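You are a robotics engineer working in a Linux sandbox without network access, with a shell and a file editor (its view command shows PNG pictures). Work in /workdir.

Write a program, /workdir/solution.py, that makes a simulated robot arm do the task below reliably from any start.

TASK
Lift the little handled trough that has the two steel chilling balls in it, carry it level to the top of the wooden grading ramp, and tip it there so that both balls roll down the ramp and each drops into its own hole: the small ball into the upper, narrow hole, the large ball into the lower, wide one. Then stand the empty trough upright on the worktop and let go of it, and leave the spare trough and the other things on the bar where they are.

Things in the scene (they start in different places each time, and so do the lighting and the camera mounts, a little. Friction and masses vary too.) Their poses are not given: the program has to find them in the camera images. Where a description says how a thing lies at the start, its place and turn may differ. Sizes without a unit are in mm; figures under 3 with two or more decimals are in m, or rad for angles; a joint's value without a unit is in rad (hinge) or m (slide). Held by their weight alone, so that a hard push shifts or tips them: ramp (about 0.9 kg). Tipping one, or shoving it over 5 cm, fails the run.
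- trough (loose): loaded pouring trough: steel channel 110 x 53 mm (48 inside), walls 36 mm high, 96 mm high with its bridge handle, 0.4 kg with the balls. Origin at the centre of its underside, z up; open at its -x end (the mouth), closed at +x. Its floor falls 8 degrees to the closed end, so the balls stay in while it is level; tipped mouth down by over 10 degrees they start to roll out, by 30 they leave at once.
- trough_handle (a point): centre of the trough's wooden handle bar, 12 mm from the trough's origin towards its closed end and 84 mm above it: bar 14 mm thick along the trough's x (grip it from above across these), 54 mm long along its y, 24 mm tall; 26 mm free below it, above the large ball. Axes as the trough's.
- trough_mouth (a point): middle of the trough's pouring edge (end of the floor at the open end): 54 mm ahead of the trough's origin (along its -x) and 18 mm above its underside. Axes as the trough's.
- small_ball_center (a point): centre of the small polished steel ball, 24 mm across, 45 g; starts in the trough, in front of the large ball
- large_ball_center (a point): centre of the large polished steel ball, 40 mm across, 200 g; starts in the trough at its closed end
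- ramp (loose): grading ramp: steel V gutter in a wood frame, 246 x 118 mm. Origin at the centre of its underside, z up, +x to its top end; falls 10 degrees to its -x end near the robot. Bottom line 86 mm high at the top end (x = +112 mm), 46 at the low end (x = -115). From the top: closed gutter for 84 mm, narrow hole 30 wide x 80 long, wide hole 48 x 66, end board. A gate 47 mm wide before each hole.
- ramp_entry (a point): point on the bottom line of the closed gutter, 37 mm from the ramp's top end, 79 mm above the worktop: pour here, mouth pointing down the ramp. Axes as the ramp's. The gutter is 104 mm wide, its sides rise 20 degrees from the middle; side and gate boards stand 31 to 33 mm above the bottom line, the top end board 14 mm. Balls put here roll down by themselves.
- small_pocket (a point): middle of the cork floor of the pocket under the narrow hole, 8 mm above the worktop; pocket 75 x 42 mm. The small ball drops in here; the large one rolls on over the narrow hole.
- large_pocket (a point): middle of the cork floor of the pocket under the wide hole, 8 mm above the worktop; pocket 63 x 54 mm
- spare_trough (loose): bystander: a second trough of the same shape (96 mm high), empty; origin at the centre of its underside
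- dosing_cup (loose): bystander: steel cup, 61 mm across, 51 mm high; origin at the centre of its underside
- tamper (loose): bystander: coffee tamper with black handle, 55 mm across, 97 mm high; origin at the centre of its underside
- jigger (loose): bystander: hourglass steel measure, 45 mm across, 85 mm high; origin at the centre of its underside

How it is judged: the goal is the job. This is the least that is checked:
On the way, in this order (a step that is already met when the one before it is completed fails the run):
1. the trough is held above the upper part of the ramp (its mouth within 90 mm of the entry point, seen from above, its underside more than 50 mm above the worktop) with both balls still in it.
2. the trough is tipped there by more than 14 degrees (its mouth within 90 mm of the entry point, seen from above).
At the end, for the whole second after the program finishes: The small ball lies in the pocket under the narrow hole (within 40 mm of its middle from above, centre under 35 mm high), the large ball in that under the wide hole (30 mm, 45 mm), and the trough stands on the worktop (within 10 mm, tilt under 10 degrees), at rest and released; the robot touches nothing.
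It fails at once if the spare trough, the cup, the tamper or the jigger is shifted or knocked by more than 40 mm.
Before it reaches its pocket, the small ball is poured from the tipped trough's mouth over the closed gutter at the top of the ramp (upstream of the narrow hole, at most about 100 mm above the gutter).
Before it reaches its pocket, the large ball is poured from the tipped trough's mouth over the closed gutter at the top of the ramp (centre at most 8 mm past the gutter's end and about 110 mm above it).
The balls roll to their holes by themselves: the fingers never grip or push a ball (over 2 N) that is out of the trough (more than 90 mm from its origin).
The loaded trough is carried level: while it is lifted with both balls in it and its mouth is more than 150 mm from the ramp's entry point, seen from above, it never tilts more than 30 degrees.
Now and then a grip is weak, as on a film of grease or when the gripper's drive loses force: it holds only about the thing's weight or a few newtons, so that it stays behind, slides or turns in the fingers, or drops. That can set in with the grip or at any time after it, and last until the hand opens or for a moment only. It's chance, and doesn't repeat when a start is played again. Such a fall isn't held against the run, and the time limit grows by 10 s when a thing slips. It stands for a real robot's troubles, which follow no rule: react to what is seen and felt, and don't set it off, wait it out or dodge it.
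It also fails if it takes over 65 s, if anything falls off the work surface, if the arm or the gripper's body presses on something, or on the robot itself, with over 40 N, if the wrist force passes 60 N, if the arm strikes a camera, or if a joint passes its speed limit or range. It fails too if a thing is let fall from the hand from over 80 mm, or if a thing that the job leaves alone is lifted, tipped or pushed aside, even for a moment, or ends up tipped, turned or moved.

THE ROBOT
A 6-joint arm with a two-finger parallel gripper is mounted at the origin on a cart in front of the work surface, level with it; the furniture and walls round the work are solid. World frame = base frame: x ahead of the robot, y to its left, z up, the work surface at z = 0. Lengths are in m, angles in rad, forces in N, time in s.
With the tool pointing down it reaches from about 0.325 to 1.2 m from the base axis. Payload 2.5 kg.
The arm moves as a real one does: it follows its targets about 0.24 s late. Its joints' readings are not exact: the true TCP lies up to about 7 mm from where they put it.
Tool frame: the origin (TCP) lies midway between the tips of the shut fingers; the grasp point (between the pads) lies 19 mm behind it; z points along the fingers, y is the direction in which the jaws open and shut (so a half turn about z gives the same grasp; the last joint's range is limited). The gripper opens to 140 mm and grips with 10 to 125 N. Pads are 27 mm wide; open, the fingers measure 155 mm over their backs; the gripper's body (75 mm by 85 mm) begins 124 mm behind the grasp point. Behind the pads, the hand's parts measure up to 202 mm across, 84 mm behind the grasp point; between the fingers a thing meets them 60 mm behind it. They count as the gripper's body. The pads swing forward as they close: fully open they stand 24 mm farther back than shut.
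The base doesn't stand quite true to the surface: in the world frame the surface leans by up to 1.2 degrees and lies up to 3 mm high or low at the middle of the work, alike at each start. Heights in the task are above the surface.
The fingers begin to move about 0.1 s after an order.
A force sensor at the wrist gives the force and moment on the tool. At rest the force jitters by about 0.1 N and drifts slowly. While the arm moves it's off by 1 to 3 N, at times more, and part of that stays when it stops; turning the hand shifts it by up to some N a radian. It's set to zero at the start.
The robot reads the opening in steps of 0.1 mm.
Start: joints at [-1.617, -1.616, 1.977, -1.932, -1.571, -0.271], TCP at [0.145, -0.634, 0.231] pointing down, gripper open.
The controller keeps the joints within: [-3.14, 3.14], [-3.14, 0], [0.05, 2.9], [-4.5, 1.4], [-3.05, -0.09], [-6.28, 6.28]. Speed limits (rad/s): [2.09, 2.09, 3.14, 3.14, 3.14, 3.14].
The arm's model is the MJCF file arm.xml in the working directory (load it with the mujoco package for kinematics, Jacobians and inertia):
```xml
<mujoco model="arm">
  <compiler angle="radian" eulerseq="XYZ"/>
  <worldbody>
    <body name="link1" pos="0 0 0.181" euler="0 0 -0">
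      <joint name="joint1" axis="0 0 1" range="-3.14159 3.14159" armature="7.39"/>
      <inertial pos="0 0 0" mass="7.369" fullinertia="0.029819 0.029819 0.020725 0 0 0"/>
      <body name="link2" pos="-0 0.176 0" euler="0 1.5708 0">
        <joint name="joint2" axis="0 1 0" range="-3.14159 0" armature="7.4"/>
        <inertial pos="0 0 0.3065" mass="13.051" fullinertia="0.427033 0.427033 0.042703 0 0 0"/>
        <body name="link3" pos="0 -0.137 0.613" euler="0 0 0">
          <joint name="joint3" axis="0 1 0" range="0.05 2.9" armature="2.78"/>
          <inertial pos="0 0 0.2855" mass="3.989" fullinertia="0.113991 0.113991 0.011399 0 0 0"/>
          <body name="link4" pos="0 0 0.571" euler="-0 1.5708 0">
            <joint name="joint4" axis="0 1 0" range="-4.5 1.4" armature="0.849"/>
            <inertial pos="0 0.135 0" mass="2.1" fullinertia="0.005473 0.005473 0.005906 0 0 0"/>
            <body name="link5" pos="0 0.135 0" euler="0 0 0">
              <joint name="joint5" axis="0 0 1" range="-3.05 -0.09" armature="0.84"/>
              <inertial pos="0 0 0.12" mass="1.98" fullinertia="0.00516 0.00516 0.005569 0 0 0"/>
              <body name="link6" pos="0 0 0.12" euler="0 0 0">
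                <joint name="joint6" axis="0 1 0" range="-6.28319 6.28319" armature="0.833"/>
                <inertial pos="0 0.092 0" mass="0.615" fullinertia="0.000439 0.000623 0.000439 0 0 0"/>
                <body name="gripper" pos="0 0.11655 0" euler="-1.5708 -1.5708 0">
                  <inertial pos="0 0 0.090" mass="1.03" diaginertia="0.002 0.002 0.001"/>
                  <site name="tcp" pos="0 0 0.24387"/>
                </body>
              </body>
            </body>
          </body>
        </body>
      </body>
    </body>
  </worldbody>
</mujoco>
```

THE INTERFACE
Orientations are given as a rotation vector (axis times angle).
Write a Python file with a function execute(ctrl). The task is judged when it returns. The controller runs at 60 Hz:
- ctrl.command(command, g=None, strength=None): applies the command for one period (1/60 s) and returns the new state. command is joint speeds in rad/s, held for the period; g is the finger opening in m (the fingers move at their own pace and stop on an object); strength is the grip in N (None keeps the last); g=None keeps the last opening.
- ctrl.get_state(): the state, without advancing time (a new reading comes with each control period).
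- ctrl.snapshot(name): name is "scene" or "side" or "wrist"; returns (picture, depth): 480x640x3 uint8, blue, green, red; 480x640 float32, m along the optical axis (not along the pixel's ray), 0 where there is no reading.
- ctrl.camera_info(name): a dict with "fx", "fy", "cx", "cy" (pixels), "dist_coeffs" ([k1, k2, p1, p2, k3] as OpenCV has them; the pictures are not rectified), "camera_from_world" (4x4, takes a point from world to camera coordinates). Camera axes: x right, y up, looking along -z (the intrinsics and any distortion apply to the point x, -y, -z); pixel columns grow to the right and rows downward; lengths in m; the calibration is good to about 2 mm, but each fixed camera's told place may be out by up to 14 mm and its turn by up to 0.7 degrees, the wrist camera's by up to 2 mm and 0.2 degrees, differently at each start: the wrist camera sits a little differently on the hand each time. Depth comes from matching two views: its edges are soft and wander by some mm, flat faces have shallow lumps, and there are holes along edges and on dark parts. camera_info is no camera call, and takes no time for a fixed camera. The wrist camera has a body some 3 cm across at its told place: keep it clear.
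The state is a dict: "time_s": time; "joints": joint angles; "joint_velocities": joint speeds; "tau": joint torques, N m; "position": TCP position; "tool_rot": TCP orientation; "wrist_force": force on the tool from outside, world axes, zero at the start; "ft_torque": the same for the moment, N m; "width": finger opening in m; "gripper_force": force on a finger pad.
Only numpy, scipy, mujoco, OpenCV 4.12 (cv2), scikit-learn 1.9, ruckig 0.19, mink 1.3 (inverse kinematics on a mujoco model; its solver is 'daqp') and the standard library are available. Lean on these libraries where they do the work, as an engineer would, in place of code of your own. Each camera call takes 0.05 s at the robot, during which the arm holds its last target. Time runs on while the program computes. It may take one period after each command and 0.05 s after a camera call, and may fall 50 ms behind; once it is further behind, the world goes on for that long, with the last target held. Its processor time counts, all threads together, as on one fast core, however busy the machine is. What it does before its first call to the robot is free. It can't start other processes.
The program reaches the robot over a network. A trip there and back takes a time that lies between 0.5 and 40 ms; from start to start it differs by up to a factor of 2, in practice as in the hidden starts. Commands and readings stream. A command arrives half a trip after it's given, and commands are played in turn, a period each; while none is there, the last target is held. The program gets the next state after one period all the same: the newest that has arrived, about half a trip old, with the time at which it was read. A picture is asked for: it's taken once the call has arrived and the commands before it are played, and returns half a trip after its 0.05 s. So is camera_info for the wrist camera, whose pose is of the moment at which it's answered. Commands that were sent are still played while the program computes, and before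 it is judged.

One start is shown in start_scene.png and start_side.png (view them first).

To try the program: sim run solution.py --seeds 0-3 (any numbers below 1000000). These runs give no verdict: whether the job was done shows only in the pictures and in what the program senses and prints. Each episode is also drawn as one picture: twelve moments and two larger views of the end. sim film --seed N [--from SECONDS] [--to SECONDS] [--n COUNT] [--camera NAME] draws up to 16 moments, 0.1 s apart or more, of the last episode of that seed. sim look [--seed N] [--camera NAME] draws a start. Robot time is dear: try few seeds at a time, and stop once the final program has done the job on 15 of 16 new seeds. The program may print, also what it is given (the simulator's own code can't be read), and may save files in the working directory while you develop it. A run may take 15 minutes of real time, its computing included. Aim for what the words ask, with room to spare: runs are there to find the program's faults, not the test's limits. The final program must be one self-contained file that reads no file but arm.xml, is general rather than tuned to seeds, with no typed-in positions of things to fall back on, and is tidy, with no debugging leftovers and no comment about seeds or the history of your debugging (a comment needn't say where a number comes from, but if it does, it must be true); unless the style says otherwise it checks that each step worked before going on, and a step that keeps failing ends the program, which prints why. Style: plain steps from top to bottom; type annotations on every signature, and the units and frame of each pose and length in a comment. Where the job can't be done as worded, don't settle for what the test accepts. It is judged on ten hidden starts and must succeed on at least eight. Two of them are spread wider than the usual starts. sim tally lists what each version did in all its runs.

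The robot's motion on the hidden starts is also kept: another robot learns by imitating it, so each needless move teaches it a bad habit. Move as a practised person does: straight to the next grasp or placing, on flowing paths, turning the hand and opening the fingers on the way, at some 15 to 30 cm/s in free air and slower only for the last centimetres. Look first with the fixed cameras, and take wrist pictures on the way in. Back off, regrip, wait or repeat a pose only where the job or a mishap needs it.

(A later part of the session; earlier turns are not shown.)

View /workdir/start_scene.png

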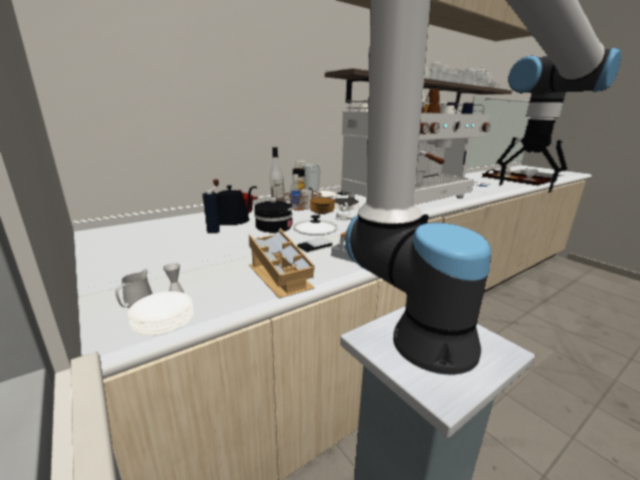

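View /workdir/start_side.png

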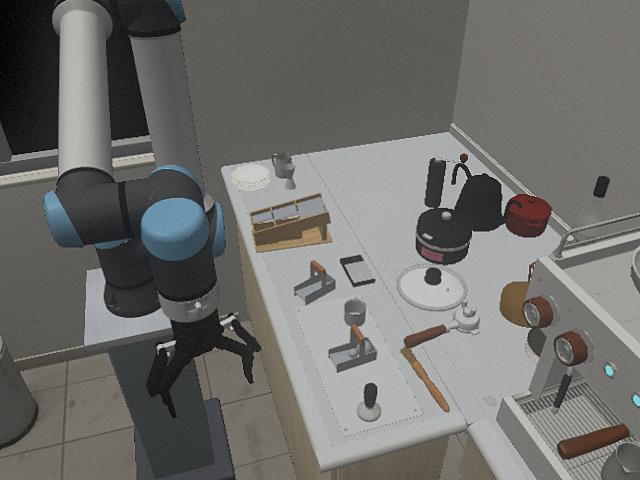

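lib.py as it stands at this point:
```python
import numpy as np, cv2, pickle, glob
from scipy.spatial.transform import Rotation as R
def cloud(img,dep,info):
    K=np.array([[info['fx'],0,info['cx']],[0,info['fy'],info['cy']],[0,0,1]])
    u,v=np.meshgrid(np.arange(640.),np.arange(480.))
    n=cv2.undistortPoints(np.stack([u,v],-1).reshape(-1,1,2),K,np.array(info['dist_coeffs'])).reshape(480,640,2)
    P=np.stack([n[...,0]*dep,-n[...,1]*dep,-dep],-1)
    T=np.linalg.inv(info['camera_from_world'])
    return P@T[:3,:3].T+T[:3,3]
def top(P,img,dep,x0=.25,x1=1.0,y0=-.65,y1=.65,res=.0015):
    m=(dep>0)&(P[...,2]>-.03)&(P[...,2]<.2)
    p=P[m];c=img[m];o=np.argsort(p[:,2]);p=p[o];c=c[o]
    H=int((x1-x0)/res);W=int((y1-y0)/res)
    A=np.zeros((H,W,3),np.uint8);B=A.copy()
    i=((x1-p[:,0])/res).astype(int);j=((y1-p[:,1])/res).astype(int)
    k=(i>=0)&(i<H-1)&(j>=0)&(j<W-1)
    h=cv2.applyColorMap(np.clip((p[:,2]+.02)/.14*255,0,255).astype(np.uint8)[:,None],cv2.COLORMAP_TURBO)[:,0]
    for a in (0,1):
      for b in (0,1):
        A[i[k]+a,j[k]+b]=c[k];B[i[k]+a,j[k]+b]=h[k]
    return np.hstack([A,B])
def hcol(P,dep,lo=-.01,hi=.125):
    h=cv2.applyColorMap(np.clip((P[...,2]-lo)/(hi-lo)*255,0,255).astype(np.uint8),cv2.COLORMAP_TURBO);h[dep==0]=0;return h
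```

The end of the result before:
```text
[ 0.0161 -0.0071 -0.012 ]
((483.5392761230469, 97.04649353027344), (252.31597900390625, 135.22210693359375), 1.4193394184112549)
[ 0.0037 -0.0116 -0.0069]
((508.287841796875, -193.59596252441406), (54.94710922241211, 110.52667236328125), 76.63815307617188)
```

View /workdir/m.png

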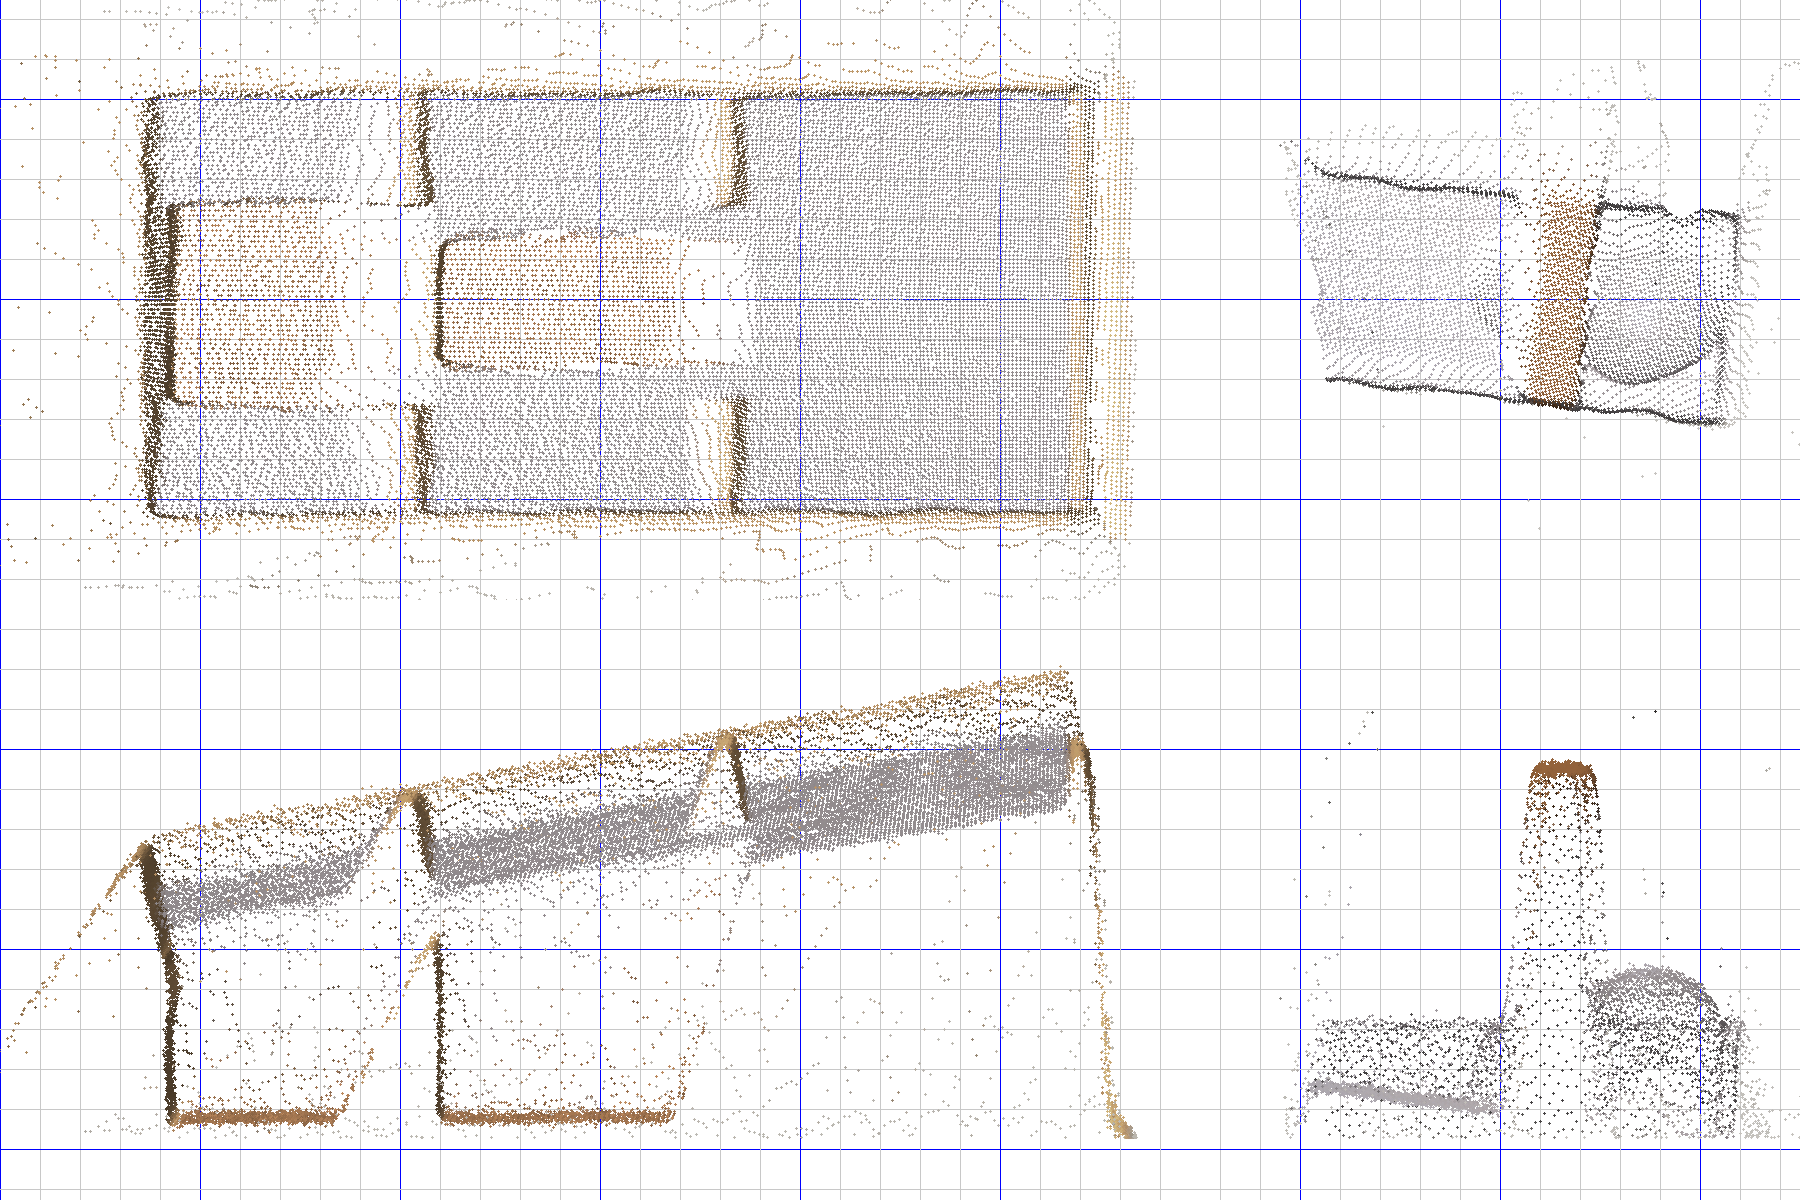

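```bash
cd /workdir; cat > per.py <<'E'
from __future__ import annotations

from dataclasses import dataclass
from typing import Any, Callable

import cv2
import mujoco
import numpy as np
from ruckig import InputParameter, Ruckig, Trajectory
from scipy.ndimage import map_coordinates
from scipy.optimize import least_squares
from scipy.spatial.transform import Rotation
from sklearn.cluster import DBSCAN

Array = np.ndarray

# Trough frame, m: origin mid-underside, +x to the closed end, z up.
HANDLE = np.array([0.012, 0.0, 0.084])
MOUTH = np.array([-0.054, 0.0, 0.018])
LARGE_BALL = np.array([0.032, 0.0, 0.026])
SMALL_BALL = np.array([0.001, 0.0, 0.022])
LARGE_RADIUS, SMALL_RADIUS = 0.020, 0.012
RAMP_SLOPE = np.radians(10)


def pose(position: Any, yaw: float = 0.0, tip: float = 0.0, roll: float = 0.0) -> Array:
    """4x4 pose from a position (m) and angles (rad); a positive tip lowers the -x end."""
    matrix = np.eye(4)
    matrix[:3, :3] = Rotation.from_euler("ZYX", [yaw, -tip, roll]).as_matrix()
    matrix[:3, 3] = position
    return matrix


def angles(frame: Array) -> Array:
    """Yaw, tip and roll (rad) of a 4x4 pose."""
    return Rotation.from_matrix(frame[:3, :3]).as_euler("ZYX") * [1, -1, 1]


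def from_frame(frame: Array, points: Array) -> Array:
    return points @ frame[:3, :3].T + frame[:3, 3]


def into_frame(frame: Array, points: Array) -> Array:
    return (points - frame[:3, 3]) @ frame[:3, :3]


class Shape:
    CELL = 0.002
    MARGIN = 0.04

    def __init__(self, boxes: list[tuple[Array, tuple[float, float, float]]], high: tuple[float, float, float]) -> None:
        self.high = np.array(high)
        self.low = self.high * [-1, -1, 0]
        axes = [np.arange(a - self.MARGIN, b + self.MARGIN, self.CELL) for a, b in zip(self.low, self.high)]
        grid = np.stack(np.meshgrid(*axes, indexing="ij"), axis=-1)
        self.field = np.full(grid.shape[:3], np.inf)
        for centre, size in boxes:
            gap = np.abs(into_frame(centre, grid)) - np.array(size) / 2
            self.field = np.minimum(self.field, np.linalg.norm(np.maximum(gap, 0), axis=-1) + np.minimum(gap.max(axis=-1), 0))

    def distance(self, points: Array) -> Array:
        return map_coordinates(self.field, ((points - self.low + self.MARGIN) / self.CELL).T, order=1, mode="nearest")

    def near(self, frame: Array, points: Array, margin: float) -> Array:
        local = into_frame(frame, points)
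        return np.all((local > self.low - margin) & (local < self.high + margin), axis=1)

    def fit(self, points: Array, guess: Array, noise: float, free: int = 4) -> tuple[Array, float]:
        local = into_frame(guess, points[:: len(points) // 700 + 1])

        def step(x: Array) -> Array:
            return pose(x[:3], *x[3:] * 10)

        x = np.zeros(free)
        for scale in (3 * noise, noise):
            result = least_squares(lambda x: self.distance(into_frame(step(x), local)), x, loss="cauchy", f_scale=scale, x_scale=0.01, max_nfev=12, ftol=1e-3)
            x = result.x
        return guess @ step(x), float(np.mean(np.abs(result.fun) < 2 * noise))


def trough_shape() -> Shape:
    boxes = [(pose(HANDLE), (0.014, 0.054, 0.024)), (pose([0.0535, 0, 0.018]), (0.003, 0.053, 0.036)),
             (pose([0, 0, 0.009], tip=np.radians(-8)), (0.109, 0.048, 0.003))]
    for side in (-1, 1):
        boxes.append((pose([0, side * 0.0253, 0.018]), (0.110, 0.0025, 0.036)))
        boxes.append((pose([0.012, side * 0.0253, 0.054]), (0.014, 0.0025, 0.036)))
    return Shape(boxes, (0.055, 0.027, 0.096))


def ramp_shape() -> Shape:
    line = pose([0, 0, 0.0663], tip=RAMP_SLOPE)
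    boxes = [(pose([0, 0, 0.004]), (0.246, 0.118, 0.008)),
             (pose([-0.048, 0, 0.028]), (0.004, 0.060, 0.048)),
             (pose([-0.115, 0, 0.026]), (0.004, 0.060, 0.044)),
             (line @ pose([-0.117, 0, 0.010]), (0.005, 0.114, 0.044)),
             (line @ pose([0.116, 0, 0.002]), (0.005, 0.114, 0.024))]
    for side in (-1, 1):
        boxes.append((line @ pose([0, side * 0.0545, 0.010]), (0.236, 0.005, 0.046)))
        for gate in (0.030, -0.050):
            boxes.append((line @ pose([gate, side * 0.038, 0.020]), (0.005, 0.029, 0.022)))
        for start, end, gap in ((0.030, 0.114, 0.0), (-0.050, 0.030, 0.016), (-0.116, -0.050, 0.0255)):
            sheet = line @ pose([0, 0, 0], roll=side * np.radians(20))
            boxes.append((sheet @ pose([(start + end) / 2, side * (gap + 0.055) / 2, -0.001]), (end - start, 0.055 - gap, 0.002)))
    return Shape(boxes, (0.123, 0.059, 0.120))


@dataclass
class View:
    points: Array
    wood: Array


class Camera:
    def __init__(self, info: dict[str, Any]) -> None:
        matrix = np.array([[info["fx"], 0, info["cx"]], [0, info["fy"], info["cy"]], [0, 0, 1]])
        pixels = np.stack(np.meshgrid(np.arange(640.0), np.arange(480.0)), axis=-1).reshape(-1, 1, 2)
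        flat = cv2.undistortPoints(pixels, matrix, np.asarray(info["dist_coeffs"])).reshape(480, 640, 2)
        self.rays = np.dstack([flat[..., 0], -flat[..., 1], -np.ones((480, 640))])
        self.focal = info["fx"]

    def view(self, picture: Array, depth: Array, place: Array, stride: int, steep: float) -> View:
        jump = cv2.morphologyEx(depth, cv2.MORPH_GRADIENT, np.ones((3, 3), np.uint8))
        keep = ((depth > 0) & (jump < steep * depth / self.focal))[::stride, ::stride]
        wood = cv2.inRange(cv2.cvtColor(picture, cv2.COLOR_BGR2HSV), (4, 95, 45), (26, 255, 255)) > 0
        points = self.rays[::stride, ::stride][keep] * depth[::stride, ::stride][keep][:, None]
        return View(from_frame(place, points), wood[::stride, ::stride][keep])
E
cat > a3.py <<'E'
from lib import *
from per import *
import time
np.set_printoptions(precision=4,suppress=True,linewidth=160)
t=time.time();TR=trough_shape();RA=ramp_shape();print(time.time()-t)
def TT(s):
    T=np.eye(4);T[:3,:3]=R.from_rotvec(s['tool_rot']).as_matrix();T[:3,3]=s['position'];return T
m=mujoco.MjModel.from_xml_path('arm.xml'); d=mujoco.MjData(m)
def fk(q):
    d.qpos[:]=q; mujoco.mj_kinematics(m,d);T=np.eye(4);T[:3,:3]=d.site_xmat[0].reshape(3,3);T[:3,3]=d.site_xpos[0];return T
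fs=sorted(glob.glob('data/p1*'))
D=pickle.load(open(fs[0],'rb'))
HE=np.linalg.inv(TT(D['state']))@np.linalg.inv(D['wrist'][2]['camera_from_world'])
cam=Camera(D['wrist'][2])
for i in range(10):
  s=D['shots'][i]
  for dl in ((0,.025,.05,.075) if s['tag']=='mov' else (0,)):
    t=time.process_time()
    v=cam.view(s['img'],s['dep'],fk(s['s1']['joints']-dl*s['s1']['joint_velocities'])@HE,2,14)
    t1=time.process_time()-t
    for nm,S,g in (('spare',TR,pose([.48,-.36,0],.3)),('load',TR,pose([.505,-.19,0],-.35)),('ramp',RA,pose([.485,.09,0],0))):
        t=time.process_time()
        p=v.points[S.near(g,v.points,.02)&(v.points[:,2]>.008)]
        if len(p)<150: continue
        T,sc=S.fit(p,g,.0015)
        print(i,dl,nm,len(p),T[:3,3],np.degrees(angles(T)[0]).round(1),round(sc,2),round(t1,3),round(time.process_time()-t,3))
E
OMP_NUM_THREADS=1 python a3.py | sort -k3,3 -s
```

```text
3.426468849182129
2 0 load 231 [ 0.5006 -0.1755 -0.0022] -20.0 0.72 0.006 0.013
2 0.025 load 232 [ 0.4956 -0.1812 -0.0019] -19.9 0.72 0.006 0.01
2 0.05 load 232 [ 0.4906 -0.1867 -0.0016] -19.8 0.72 0.006 0.011
2 0.075 load 234 [ 0.4855 -0.1922 -0.0012] -19.7 0.73 0.006 0.011
3 0 load 709 [ 0.4967 -0.1862 -0.0014] -11.5 0.72 0.007 0.015
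4 0 load 991 [ 0.4983 -0.1889 -0.003 ] -19.5 0.77 0.006 0.015
5 0 load 1007 [ 0.4974 -0.1781  0.0012] -28.2 0.72 0.006 0.014
5 0.025 load 998 [ 0.4963 -0.1843  0.0003] -28.6 0.73 0.007 0.013
5 0.05 load 976 [ 0.4951 -0.1909 -0.0006] -28.5 0.74 0.007 0.015
5 0.075 load 945 [ 0.496  -0.1885 -0.0012] -10.4 0.7 0.006 0.011
6 0 load 1297 [ 0.5026 -0.1786 -0.0007] -20.1 0.77 0.006 0.012
6 0.025 load 1293 [ 0.5007 -0.1843 -0.0013] -19.9 0.76 0.007 0.012
6 0.05 load 1270 [ 0.4994 -0.1902 -0.002 ] -20.0 0.76 0.007 0.013
6 0.075 load 1238 [ 0.4979 -0.196  -0.0031] -20.2 0.76 0.007 0.011
7 0 load 978 [ 0.504  -0.179   0.0014] -19.8 0.84 0.006 0.01
7 0.025 load 969 [ 0.5023 -0.1844  0.0007] -20.6 0.84 0.006 0.01
7 0.05 load 959 [ 0.5008 -0.1901 -0.0001] -20.8 0.84 0.009 0.009
7 0.075 load 934 [ 0.4996 -0.1965 -0.0008] -20.0 0.84 0.008 0.011
6 0 ramp 1079 [ 0.4883  0.1068 -0.0026] 3.5 0.98 0.006 0.013
6 0.025 ramp 1079 [ 0.4872  0.1031 -0.0037] 1.6 1.0 0.007 0.011
6 0.05 ramp 1079 [ 0.4854  0.0952 -0.0042] 3.5 0.98 0.007 0.009
6 0.075 ramp 1079 [ 0.4842  0.0915 -0.0053] 1.6 1.0 0.007 0.011
7 0 ramp 3381 [ 0.4944  0.109  -0.0017] 1.4 0.92 0.006 0.015
7 0.025 ramp 3374 [ 0.489   0.1029 -0.0033] 1.4 0.91 0.006 0.014
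7 0.05 ramp 3367 [ 0.4874  0.097  -0.0041] 1.4 0.91 0.009 0.014
7 0.075 ramp 3360 [ 0.4858  0.091  -0.0049] 1.4 0.91 0.008 0.012
8 0 ramp 5303 [ 0.4897  0.0967 -0.0031] 1.6 1.0 0.006 0.011
9 0 ramp 4477 [ 0.4883  0.0973 -0.0033] 1.7 0.97 0.005 0.011
0 0 spare 461 [ 0.4752 -0.351  -0.0066] 15.3 0.99 0.011 0.016
0 0.025 spare 481 [ 0.47   -0.3567 -0.0063] 15.4 0.99 0.008 0.012
0 0.05 spare 504 [ 0.4647 -0.3623 -0.0061] 15.6 0.97 0.007 0.016
0 0.075 spare 507 [ 0.4593 -0.3679 -0.0057] 15.7 0.96 0.009 0.012
1 0 spare 514 [ 0.4745 -0.3531 -0.0057] 15.8 1.0 0.007 0.012
1 0.025 spare 529 [ 0.4698 -0.3588 -0.0052] 15.9 0.98 0.007 0.012
1 0.05 spare 563 [ 0.4649 -0.3645 -0.0048] 15.9 0.97 0.006 0.013
1 0.075 spare 560 [ 0.46   -0.3701 -0.0044] 15.7 0.97 0.006 0.012
2 0 spare 509 [ 0.4759 -0.3538 -0.0044] 16.2 1.0 0.006 0.01
2 0.025 spare 541 [ 0.4714 -0.3596 -0.0042] 16.2 0.98 0.006 0.01
2 0.05 spare 562 [ 0.4667 -0.365  -0.0039] 16.7 0.97 0.006 0.01
2 0.075 spare 574 [ 0.4621 -0.3705 -0.0034] 16.8 0.97 0.006 0.014
3 0 spare 752 [ 0.4658 -0.3665 -0.0026] 17.2 0.98 0.007 0.012
4 0 spare 1127 [ 0.4654 -0.3658 -0.0023] 17.9 0.97 0.006 0.013
5 0 spare 406 [ 0.4706 -0.3523  0.0033] 16.8 1.0 0.006 0.012
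5 0.025 spare 383 [ 0.4707 -0.3559  0.0021] 16.5 0.98 0.007 0.013
5 0.05 spare 373 [ 0.4696 -0.3638  0.0011] 16.9 1.0 0.007 0.011
5 0.075 spare 362 [ 0.4659 -0.3705  0.    ] 16.8 0.99 0.006 0.012
```

```bash
cd /workdir; cat > solution.py <<'E'
"""Pour the two steel balls from the handled trough down the grading ramp.

Lengths are in m, angles in rad, times in s and forces in N. A pose is a 4x4 matrix, in the
world frame (the robot's base) unless its comment names another one.

The arm is steered in terms of the *hand frame*: the frame that sits at the trough's mouth,
with the trough's axes, when the trough is held as planned. A *posture* is the hand frame's
(x, y, z, yaw, tip) in the world; a positive tip lowers the mouth, turning about its edge.
"""
from __future__ import annotations

from dataclasses import dataclass
from typing import Any

import cv2
import mujoco
import numpy as np
from ruckig import InputParameter, Ruckig, Trajectory
from scipy.ndimage import map_coordinates
from scipy.optimize import least_squares
from scipy.spatial.transform import Rotation
from sklearn.cluster import DBSCAN

Array = np.ndarray

# Trough frame, m: origin in the middle of the underside, +x to the closed end, z up.
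HANDLE = np.array([0.012, 0.0, 0.084])
MOUTH = np.array([-0.054, 0.0, 0.018])
LARGE_BALL = np.array([0.032, 0.0, 0.026])
SMALL_BALL = np.array([0.001, 0.0, 0.022])
GRASP_TCP = np.array([0.012, 0.0, 0.058])  # fingertips below the bar, above the large ball
LARGE_RADIUS, SMALL_RADIUS, BAR_THICKNESS = 0.020, 0.012, 0.014  # m

# Ramp frame, m: origin in the middle of the underside, +x to the top end, z up.
ARRIVE_MOUTH = np.array([0.080, 0.0, 0.153])  # the level trough clears the side boards
POUR_MOUTH = np.array([0.080, 0.0, 0.122])  # the tipped trough clears the gutter and end board
SMALL_POCKET = np.array([-0.009, 0.0, 0.008])
LARGE_POCKET = np.array([-0.081, 0.0, 0.008])
RAMP_SLOPE = np.radians(10)

PERIOD = 1 / 60  # s
PICTURE_AGE = 0.05  # s from a picture to the state read after it
FREE_SPEED, NEAR_SPEED = 0.28, 0.10  # m/s
ACCELERATION = 0.7  # m/s^2, half of what would roll the balls up the trough's floor
TURN_SPEED, POUR_SPEED = 1.0, np.radians(18)  # rad/s
POUR_TIP = np.radians(28)
HOVER = 0.11  # m above the grasp, where the wrist camera takes its look
LOOK_WIDTH, GRASP_WIDTH = 0.11, 0.05  # finger openings, m
GRIP = 70.0  # N
ATTEMPTS = 4


class Failure(Exception):
    """A step cannot be completed."""


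class Slip(Exception):
    """The trough is no longer held as it should be."""


# ---------------------------------------------------------------- geometry

def pose(position: Any, yaw: float = 0.0, tip: float = 0.0, roll: float = 0.0) -> Array:
    """Pose from a position (m) and angles (rad); a positive tip lowers the -x end."""
    matrix = np.eye(4)
    matrix[:3, :3] = Rotation.from_euler("ZYX", [yaw, -tip, roll]).as_matrix()
    matrix[:3, 3] = position
    return matrix


def angles(frame: Array) -> Array:
    """Yaw, tip and roll (rad) of a pose."""
    return Rotation.from_matrix(frame[:3, :3]).as_euler("ZYX") * [1, -1, 1]


def from_frame(frame: Array, points: Array) -> Array:
    """Points (m) given in a frame, expressed in that frame's parent."""
    return points @ frame[:3, :3].T + frame[:3, 3]


def into_frame(frame: Array, points: Array) -> Array:
    """Points (m) given in a frame's parent, expressed in the frame."""
    return (points - frame[:3, 3]) @ frame[:3, :3]


def wrap(angle: float) -> float:
    """The same angle between -pi and pi (rad)."""
    return (angle + np.pi) % (2 * np.pi) - np.pi


class Shape:
    """A rigid thing as a signed distance field in its own frame (m), to fit depth points to."""

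    CELL, MARGIN = 0.002, 0.04  # m

    def __init__(self, corner: Any, boxes: list[tuple[Array, Any]], balls: list[tuple[Array, float]]) -> None:
        """corner: top corner of the bounding box; boxes: (pose, size); balls: (centre, radius)."""
        self.high = np.array(corner)
        self.low = self.high * [-1, -1, 0]
        axes = [np.arange(a - self.MARGIN, b + self.MARGIN, self.CELL) for a, b in zip(self.low, self.high)]
        grid = np.stack(np.meshgrid(*axes, indexing="ij"), axis=-1)
        self.field = np.full(grid.shape[:3], np.inf)
        for centre, size in boxes:
            gap = np.abs(into_frame(centre, grid)) - np.array(size) / 2
            to_box = np.linalg.norm(np.maximum(gap, 0), axis=-1) + np.minimum(gap.max(axis=-1), 0)
            self.field = np.minimum(self.field, to_box)
        for centre, radius in balls:
            self.field = np.minimum(self.field, np.linalg.norm(grid - centre, axis=-1) - radius)

    def distance(self, points: Array) -> Array:
        """Distance (m) from the surface of points given in the shape's frame."""
        cells = (points - self.low + self.MARGIN) / self.CELL
        return map_coordinates(self.field, cells.T, order=1, mode="nearest")

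    def around(self, frame: Array, points: Array, margin: float) -> Array:
        """The points within a margin (m) of the bounding box of the shape standing at a pose."""
        local = into_frame(frame, points)
        return points[np.all((local > self.low - margin) & (local < self.high + margin), axis=1)]

    def fit(self, points: Array, guess: Array, noise: float, tilted: bool = False) -> tuple[Array, float]:
        """Pose that best explains points with the given noise (m), and the share it explains."""
        if len(points) < 60:
            return guess, 0.0
        local = into_frame(guess, points[:: len(points) // 700 + 1])

        def shift(x: Array) -> Array:
            return pose(x[:3], *x[3:] * 20)

        def misfit(x: Array) -> Array:
            return self.distance(into_frame(shift(x), local))

        x = np.zeros(6 if tilted else 4)
        for scale in (3 * noise, noise):
            x = least_squares(misfit, x, loss="cauchy", f_scale=scale, x_scale=0.01, max_nfev=12, ftol=1e-3).x
        return guess @ shift(x), float(np.mean(np.abs(misfit(x)) < 2 * noise))


def trough_shape() -> Shape:
    """Handle bar, closed end, floor, walls, posts and the two balls (trough frame, m)."""
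    boxes = [(pose(HANDLE), (BAR_THICKNESS, 0.054, 0.024)),
             (pose([0.0535, 0, 0.018]), (0.003, 0.053, 0.036)),
             (pose([0, 0, 0.009], tip=np.radians(-8)), (0.109, 0.048, 0.003))]
    for side in (-1, 1):
        boxes.append((pose([0, side * 0.0253, 0.018]), (0.110, 0.0025, 0.036)))
        boxes.append((pose([0.012, side * 0.0253, 0.054]), (0.014, 0.0025, 0.036)))
    return Shape((0.055, 0.027, 0.096), boxes, [(LARGE_BALL, LARGE_RADIUS), (SMALL_BALL, SMALL_RADIUS)])


def ramp_shape() -> Shape:
    """Base, pocket walls, end boards, side boards, gates and gutter sheets (ramp frame, m)."""
    line = pose([0, 0, 0.0663], tip=RAMP_SLOPE)  # x runs up the gutter's bottom line
    boxes = [(pose([0, 0, 0.004]), (0.246, 0.118, 0.008)),
             (pose([-0.048, 0, 0.028]), (0.004, 0.060, 0.048)),
             (pose([-0.115, 0, 0.026]), (0.004, 0.060, 0.044)),
             (line @ pose([-0.117, 0, 0.010]), (0.005, 0.114, 0.044)),
             (line @ pose([0.116, 0, 0.002]), (0.005, 0.114, 0.024))]
    for side in (-1, 1):
        boxes.append((line @ pose([0, side * 0.0545, 0.010]), (0.236, 0.005, 0.046)))
        for gate in (0.030, -0.050):
            boxes.append((line @ pose([gate, side * 0.038, 0.020]), (0.005, 0.029, 0.022)))
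        sheet = line @ pose([0, 0, 0], roll=side * np.radians(20))
        for start, end, hole in ((0.030, 0.114, 0.0), (-0.050, 0.030, 0.016), (-0.116, -0.050, 0.0255)):
            centre = [(start + end) / 2, side * (hole + 0.055) / 2, -0.001]
            boxes.append((sheet @ pose(centre), (end - start, 0.055 - hole, 0.002)))
    return Shape((0.123, 0.059, 0.120), boxes, [])


TROUGH, RAMP = trough_shape(), ramp_shape()


# ---------------------------------------------------------------- seeing

@dataclass
class View:
    """What one picture shows."""

    points: Array  # world frame, m
    wood: Array  # for each point, whether it has the colour of wood or cork

    def only(self, keep: Array) -> View:
        return View(self.points[keep], self.wood[keep])


class Camera:
    """Turns one camera's pictures into points."""

    def __init__(self, info: dict[str, Any], stride: int) -> None:
        matrix = np.array([[info["fx"], 0, info["cx"]], [0, info["fy"], info["cy"]], [0, 0, 1]])
        pixels = np.stack(np.meshgrid(np.arange(0.0, 640, stride), np.arange(0.0, 480, stride)), axis=-1)
        flat = cv2.undistortPoints(pixels.reshape(-1, 1, 2), matrix, np.asarray(info["dist_coeffs"]))
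        flat = flat.reshape(pixels.shape)
        self.rays = np.dstack([flat[..., 0], -flat[..., 1], -np.ones(flat.shape[:2])])  # camera frame
        self.focal = info["fx"]  # pixels
        self.grid = np.s_[::stride, ::stride]

    def view(self, picture: Array, depth: Array, place: Array) -> View:
        """The points seen from a camera pose, without those smeared across depth edges."""
        jump = cv2.morphologyEx(depth, cv2.MORPH_GRADIENT, np.ones((3, 3), np.uint8))[self.grid]
        wood = cv2.inRange(cv2.cvtColor(picture, cv2.COLOR_BGR2HSV), (3, 95, 45), (26, 255, 255))[self.grid]
        depth = depth[self.grid]
        keep = (depth > 0) & (jump < 14 * depth / self.focal)
        return View(from_frame(place, self.rays[keep] * depth[keep][:, None]), wood[keep] > 0)


def above_worktop(view: View, clearance: float) -> View:
    """The points within reach that stand more than a clearance (m) above the worktop, z from it."""
    reach = np.linalg.norm(view.points[:, :2], axis=1)
    view = view.only((reach > 0.3) & (reach < 1.0) & (np.abs(view.points[:, 2] - 0.05) < 0.1))
    basis = np.c_[view.points[:, :2], np.ones(len(view.points))]
    height = view.points[:, 2] - np.median(view.points[:, 2])
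    for band in (0.02, 0.008, 0.004):
        flat = np.flatnonzero(np.abs(height) < band)[::10]
        height = view.points[:, 2] - basis @ np.linalg.lstsq(basis[flat], view.points[flat, 2], rcond=None)[0]
    return View(np.c_[view.points[:, :2], height], view.wood).only(height > clearance)


def wooden_parts(view: View, lowest: float, gap: float) -> list[Array]:
    """Groups of wood-coloured points above a height (m), split at gaps (m) seen from above."""
    points = view.points[view.wood & (view.points[:, 2] > lowest)]
    if len(points) == 0:
        return []
    labels = DBSCAN(eps=gap, min_samples=4).fit_predict(points[:, :2])
    return [points[labels == label] for label in range(labels.max() + 1)]


def long_axis(points: Array) -> tuple[Array, float, float]:
    """Centre (m), length (m) and heading (rad) of the smallest rectangle round points, from above."""
    centre, (a, b), degrees = cv2.minAreaRect(points[:, :2].astype(np.float32))
    return np.array(centre), max(a, b), np.radians(degrees + 90 * (b > a))


def fill_height(points: Array, trough: Array) -> float:
    """Height (m, trough frame) of what is seen at the large ball's place: the ball, or the floor."""
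    local = into_frame(trough, points)
    there = (np.linalg.norm(local[:, :2] - LARGE_BALL[:2], axis=1) < 0.014) & (local[:, 2] < 0.055)
    return float(np.median(local[there, 2])) if there.sum() > 3 else 0.0


def survey(view: View) -> tuple[list[Array], Array]:
    """Rough poses from a fixed camera: the troughs, the fuller one first, and the ramp."""
    view = above_worktop(view, 0.010)
    troughs, ramps = [], []
    for part in wooden_parts(view, 0.055, 0.02):
        centre, length, heading = long_axis(part)
        top = np.percentile(part[:, 2], 90)
        if length < 0.09 and len(part) > 12 and 0.07 < top < 0.115:
            centre = part[part[:, 2] > top - 0.015, :2].mean(axis=0)
            points = view.points[np.linalg.norm(view.points[:, :2] - centre, axis=1) < 0.075]
            guesses = [pose([*centre, 0], yaw) @ pose(-HANDLE * [1, 1, 0]) for yaw in np.arange(8) * np.pi / 4]
            troughs.append(max((TROUGH.fit(points, g, 0.002) for g in guesses), key=lambda fit: fit[1]))
        elif 0.16 < length < 0.33:
            guesses = [pose([*centre, 0], heading + turn) for turn in (0, np.pi)]
            ramps += [RAMP.fit(RAMP.around(g, view.points, 0.02), g, 0.003) for g in guesses]
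    troughs = [found for found, share in sorted(troughs, key=lambda fit: -fit[1])[:2] if share > 0.3]
    ramp, share = max(ramps, key=lambda fit: fit[1], default=(None, 0.0))
    if not troughs or share < 0.5:
        raise Failure("the side camera does not show a trough and the ramp")
    return sorted(troughs, key=lambda trough: -fill_height(view.points, trough)), ramp


def find_trough(view: View, near: Array, within: float) -> Array | None:
    """Pose of the upright trough whose handle is nearest to a point, within a distance (m)."""
    view = view.only(np.linalg.norm(view.points[:, :2] - near[:2], axis=1) < within + 0.08)
    bars = [(*long_axis(part), np.percentile(part[:, 2], 90)) for part in wooden_parts(view, near[2] - 0.025, 0.008)]
    bars = [bar for bar in bars if 0.035 < bar[1] < 0.07 and np.linalg.norm(bar[0] - near[:2]) < within]
    if not bars:
        return None
    centre, _, heading, top = min(bars, key=lambda bar: np.linalg.norm(bar[0] - near[:2]))
    fits = []
    for turn in (-np.pi / 2, np.pi / 2):
        guess = pose([*centre, top - 0.012], heading + turn) @ pose(-HANDLE)
        points = TROUGH.around(guess, view.points, 0.008)
        points = points[points[:, 2] > guess[2, 3] + 0.006]
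        found, share = TROUGH.fit(points, guess, 0.0015)
        fits.append((share * len(points), share, found))
    _, share, found = max(fits, key=lambda fit: fit[0])
    return found if share > 0.6 else None


# ---------------------------------------------------------------- moving

@dataclass
class Stroke:
    """A straight move from rest to rest. Strokes that overlap in time add up to a flowing path."""

    change: Array  # of the posture
    profile: Trajectory  # progress from 0 to 1
    time: float = 0.0  # s played

    def to_go(self) -> Array:
        return self.change * (1 - self.profile.at_time(min(self.time, self.profile.duration))[0][0])


class Robot:
    """The arm, the gripper and the wrist camera."""

    def __init__(self, ctrl: Any) -> None:
        self.model = mujoco.MjModel.from_xml_path("arm.xml")
        self.data = mujoco.MjData(self.model)
        self.ctrl = ctrl
        self.state = ctrl.get_state()
        self.joints = np.array(self.state["joints"])  # the commanded ones, rad
        info = ctrl.camera_info("wrist")
        self.camera = Camera(info, 2)
        self.mount = np.linalg.inv(info["camera_from_world"] @ self.tcp(self.joints))  # camera in the tool frame
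        self.tool = np.eye(4)  # TCP in the hand frame
        self.goal = np.zeros(5)  # posture at the end of all strokes
        self.strokes: list[Stroke] = []
        self.opening = self.state["width"]  # m
        self.holding = False

    def tcp(self, joints: Array) -> Array:
        """Pose of the TCP at joint angles (rad)."""
        self.data.qpos[:] = joints
        mujoco.mj_kinematics(self.model, self.data)
        frame = np.eye(4)
        frame[:3, :3], frame[:3, 3] = self.data.site_xmat[0].reshape(3, 3), self.data.site_xpos[0]
        return frame

    def choose_grasp(self, yaw: float) -> None:
        """Of the two equal grasps on a trough at this yaw (rad), take the one with the least turn."""
        tcp = self.tcp(self.joints)
        tools = [pose(GRASP_TCP - MOUTH, turn, roll=np.pi) for turn in (-np.pi / 2, np.pi / 2)]
        self.tool = min(tools, key=lambda tool: abs(wrap(angles(tcp @ np.linalg.inv(tool))[0] - yaw)))
        hand = tcp @ np.linalg.inv(self.tool)
        self.goal = np.r_[hand[:3, 3], angles(hand)[:2]]

    def move(self, position: Any, yaw: float | None = None, tip: float | None = None,
             speed: float = FREE_SPEED, turn_speed: float = TURN_SPEED) -> None:
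        """Begin a stroke of the hand frame to a position (m), yaw and tip (rad; None keeps it)."""
        change = np.r_[position - self.goal[:3], 0 if yaw is None else wrap(yaw - self.goal[3]),
                       0 if tip is None else tip - self.goal[4]]
        length, turn = max(np.linalg.norm(change[:3]), 1e-4), max(np.linalg.norm(change[3:]), 1e-4)
        limits = InputParameter(1)
        limits.target_position = [1.0]
        limits.max_velocity = [min(speed / length, turn_speed / turn)]
        limits.max_acceleration = [min(ACCELERATION / length, 3.0 / turn)]
        limits.max_jerk = [8 * limits.max_acceleration[0]]
        profile = Trajectory(1)
        Ruckig(1).calculate(limits, profile)
        self.strokes.append(Stroke(change, profile))
        self.goal = self.goal + change

    def step(self) -> None:
        """Play one control period; raises Slip if a held trough is lost."""
        for stroke in self.strokes:
            stroke.time += PERIOD
        self.strokes = [stroke for stroke in self.strokes if stroke.time < stroke.profile.duration]
        posture = self.goal - sum(stroke.to_go() for stroke in self.strokes)
        target = pose(posture[:3], *posture[3:]) @ self.tool
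        tcp = self.tcp(self.joints)
        mujoco.mj_comPos(self.model, self.data)
        jacobian = np.zeros((6, 6))
        mujoco.mj_jacSite(self.model, self.data, jacobian[:3], jacobian[3:], 0)
        error = np.r_[target[:3, 3] - tcp[:3, 3], Rotation.from_matrix(target[:3, :3] @ tcp[:3, :3].T).as_rotvec()]
        speeds = np.linalg.solve(jacobian, error) / PERIOD
        speeds /= max(1.0, np.abs(speeds).max() / 1.8)
        self.joints = self.joints + speeds * PERIOD
        self.state = self.ctrl.command(speeds, g=self.opening, strength=GRIP)
        if self.holding and self.state["width"] < BAR_THICKNESS / 2:
            raise Slip("the trough left the fingers")

    def run(self, until_left: float = 0.0) -> None:
        """Play the strokes until no more than this time (s) is left of them."""
        while any(stroke.profile.duration - stroke.time > until_left for stroke in self.strokes):
            self.step()

    def wait(self, seconds: float) -> None:
        for _ in range(round(seconds / PERIOD)):
            self.step()

    def settle(self, within: float) -> None:
        """Play the strokes until the lagging arm is within a distance (m) of their end."""
        end = from_frame(pose(self.goal[:3], *self.goal[3:]), self.tool[:3, 3])
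        for _ in range(round(6 / PERIOD)):
            if np.linalg.norm(self.state["position"] - end) < within:
                return
            self.step()
        raise Failure("the arm does not reach its target")

    def look(self) -> tuple[View, Array]:
        """A wrist picture without the fingers in it, and the hand frame's pose when it was taken."""
        picture, depth = self.ctrl.snapshot("wrist")
        self.state = self.ctrl.get_state()
        tcp = self.tcp(self.state["joints"] - PICTURE_AGE * self.state["joint_velocities"])
        view = self.camera.view(picture, depth, tcp @ self.mount)
        beyond_fingers = (view.points - tcp[:3, 3]) @ tcp[:3, 2] > 0.004
        return view.only((beyond_fingers | view.wood) & (view.points[:, 2] > -0.03)), tcp @ np.linalg.inv(self.tool)


# ---------------------------------------------------------------- the steps

UP = np.array([0.0, 0.0, 1.0])


def reach_over(robot: Robot, rough: Array) -> tuple[Array | None, View]:
    """Move above a roughly known trough and find its pose from the wrist on the way in."""
    robot.opening = LOOK_WIDTH
    robot.move(from_frame(rough, MOUTH) + HOVER * UP, angles(rough)[0], 0.0)
    for distance in (0.035, 0.003):
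        robot.settle(distance)
        view, _ = robot.look()
        trough = find_trough(view, from_frame(rough, HANDLE), 0.06)
        if trough is not None:
            break
    return trough, view


def grasp(robot: Robot, trough: Array) -> None:
    """Come down on the handle from above and close the fingers on it."""
    mouth = from_frame(trough, MOUTH)
    robot.opening = GRASP_WIDTH
    robot.move(np.r_[mouth[:2], robot.goal[2]], *angles(trough)[:2])
    robot.run(0.5)
    robot.move(mouth, speed=0.16)
    robot.settle(0.005)
    robot.opening = 0.0
    for _ in range(round(1.5 / PERIOD)):
        robot.step()
        if robot.state["gripper_force"] > GRIP / 2:
            break
    if abs(robot.state["width"] - BAR_THICKNESS) > 0.004:
        raise Slip("the fingers did not close on the handle")
    robot.holding = True


def in_hand(view: View, hand: Array, held: Array) -> Array:
    """The trough's pose in the hand frame, starting from the last known one."""
    points = TROUGH.around(hand @ held, view.points, 0.012)
    points = points[into_frame(hand @ held, points)[:, 2] > 0.006]
    found, share = TROUGH.fit(points, hand @ held, 0.0015, tilted=True)
    held = np.linalg.inv(hand) @ found
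    print("in hand", len(points), round(share, 2), (from_frame(held, MOUTH) * 1000).round(1), np.degrees(angles(held)).round(1))
    return held


def execute(ctrl: Any) -> None:
    robot = Robot(ctrl)
    info = ctrl.camera_info("side")
    view = Camera(info, 1).view(*ctrl.snapshot("side"), np.linalg.inv(info["camera_from_world"]))
    troughs, ramp = survey(view)
    robot.choose_grasp(angles(troughs[0])[0])
    for rough in troughs:
        trough, view = reach_over(robot, rough)
        print("rough", rough[:3, 3], angles(rough)[0])
        print("fine", trough[:3, 3], angles(trough)[0], fill_height(view.points, trough))
        if fill_height(view.points, trough) > LARGE_BALL[2]:
            break
    ramp[:3, 3] += trough[:3, 3] - rough[:3, 3]
    grasp(robot, trough)
    home = robot.goal.copy()
    held = in_hand(*robot.look(), pose(-MOUTH))
    arrive = from_frame(ramp, ARRIVE_MOUTH)
    robot.move(np.r_[robot.goal[:2], arrive[2]])
    robot.run(0.35)
    robot.move(arrive, angles(ramp)[0], 0.0)
    robot.wait(0.2)
    held = in_hand(*robot.look(), held)
    robot.settle(0.04)
    view, hand = robot.look()
    held = in_hand(view, hand, held)
    points = view.points[TROUGH.distance(into_frame(hand @ held, view.points)) > 0.01]
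    points = RAMP.around(ramp, points[points[:, 2] > ramp[2, 3] + 0.012], 0.025)
    print("ramp rough", ramp[:3, 3], angles(ramp)[0])
    ramp, share = RAMP.fit(points, ramp, 0.0015)
    print("ramp fine", ramp[:3, 3], angles(ramp)[0], len(points), share)
    robot.move(from_frame(ramp, ARRIVE_MOUTH), angles(ramp)[0])
    robot.move(robot.goal[:3], tip=POUR_TIP, turn_speed=POUR_SPEED)
    robot.wait(0.25)
    robot.move(from_frame(ramp, POUR_MOUTH), speed=0.05)
    robot.run()
    robot.wait(0.4)
    held = in_hand(*robot.look(), held)
    robot.move(from_frame(ramp, ARRIVE_MOUTH), tip=0.0, turn_speed=0.7)
    robot.run(0.2)
    held = in_hand(*robot.look(), held)
    robot.move(np.r_[home[:2], robot.goal[2]], home[3])
    robot.run(0.4)
    held = in_hand(*robot.look(), held)
    robot.move(home[:3] + 0.015 * UP)
    robot.run(0.25)
    robot.move(home[:3], speed=0.05)
    robot.settle(0.001)
    robot.holding = False
    robot.opening = GRASP_WIDTH
    robot.wait(0.35)
    robot.move(home[:3] + 0.08 * UP)
    robot.settle(0.01)
    robot.look()
E
cat > a4.py <<'E'
from lib import *
import time, solution as S
np.set_printoptions(precision=3,suppress=True,linewidth=160)
for f in sorted(glob.glob('data/p[01]*')):
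    D=pickle.load(open(f,'rb'));img,dep,info=D['side']
    t=time.process_time()
    v=S.Camera(info,1).view(img,dep,np.linalg.inv(info['camera_from_world']))
    tr,ra=S.survey(v);t=time.process_time()-t
    v=S.above_worktop(v,.01)
    print(round(t,2),[(T[:3,3],np.degrees(S.angles(T)[0]).round(),round(S.fill_height(v.points,T),3)) for T in tr],ra[:3,3],np.degrees(S.angles(ra)[0]).round())
E
OMP_NUM_THREADS=1 python a4.py
```

```text
0.2 [(array([ 0.463, -0.266,  0.003]), np.float64(-19.0), 0.037), (array([ 0.61 , -0.291,  0.008]), np.float64(-27.0), 0.008)] [0.497 0.219 0.004] 1.0
0.17 [(array([ 0.455, -0.367,  0.004]), np.float64(-2.0), 0.012), (array([0.541, 0.241, 0.07 ]), np.float64(173.0), 0.005)] [0.513 0.185 0.003] -2.0
0.19 [(array([ 0.523, -0.239,  0.005]), np.float64(20.0), 0.039), (array([ 0.44 , -0.12 ,  0.005]), np.float64(-11.0), 0.012)] [0.512 0.088 0.004] -18.0
0.23 [(array([ 0.506, -0.187,  0.003]), np.float64(-18.0), 0.038), (array([ 0.479, -0.363,  0.005]), np.float64(16.0), 0.02)] [0.507 0.097 0.001] 3.0
0.2 [(array([ 0.445, -0.216,  0.002]), np.float64(-25.0), 0.042), (array([ 0.582, -0.272,  0.003]), np.float64(12.0), 0.012)] [0.516 0.215 0.005] -16.0
```

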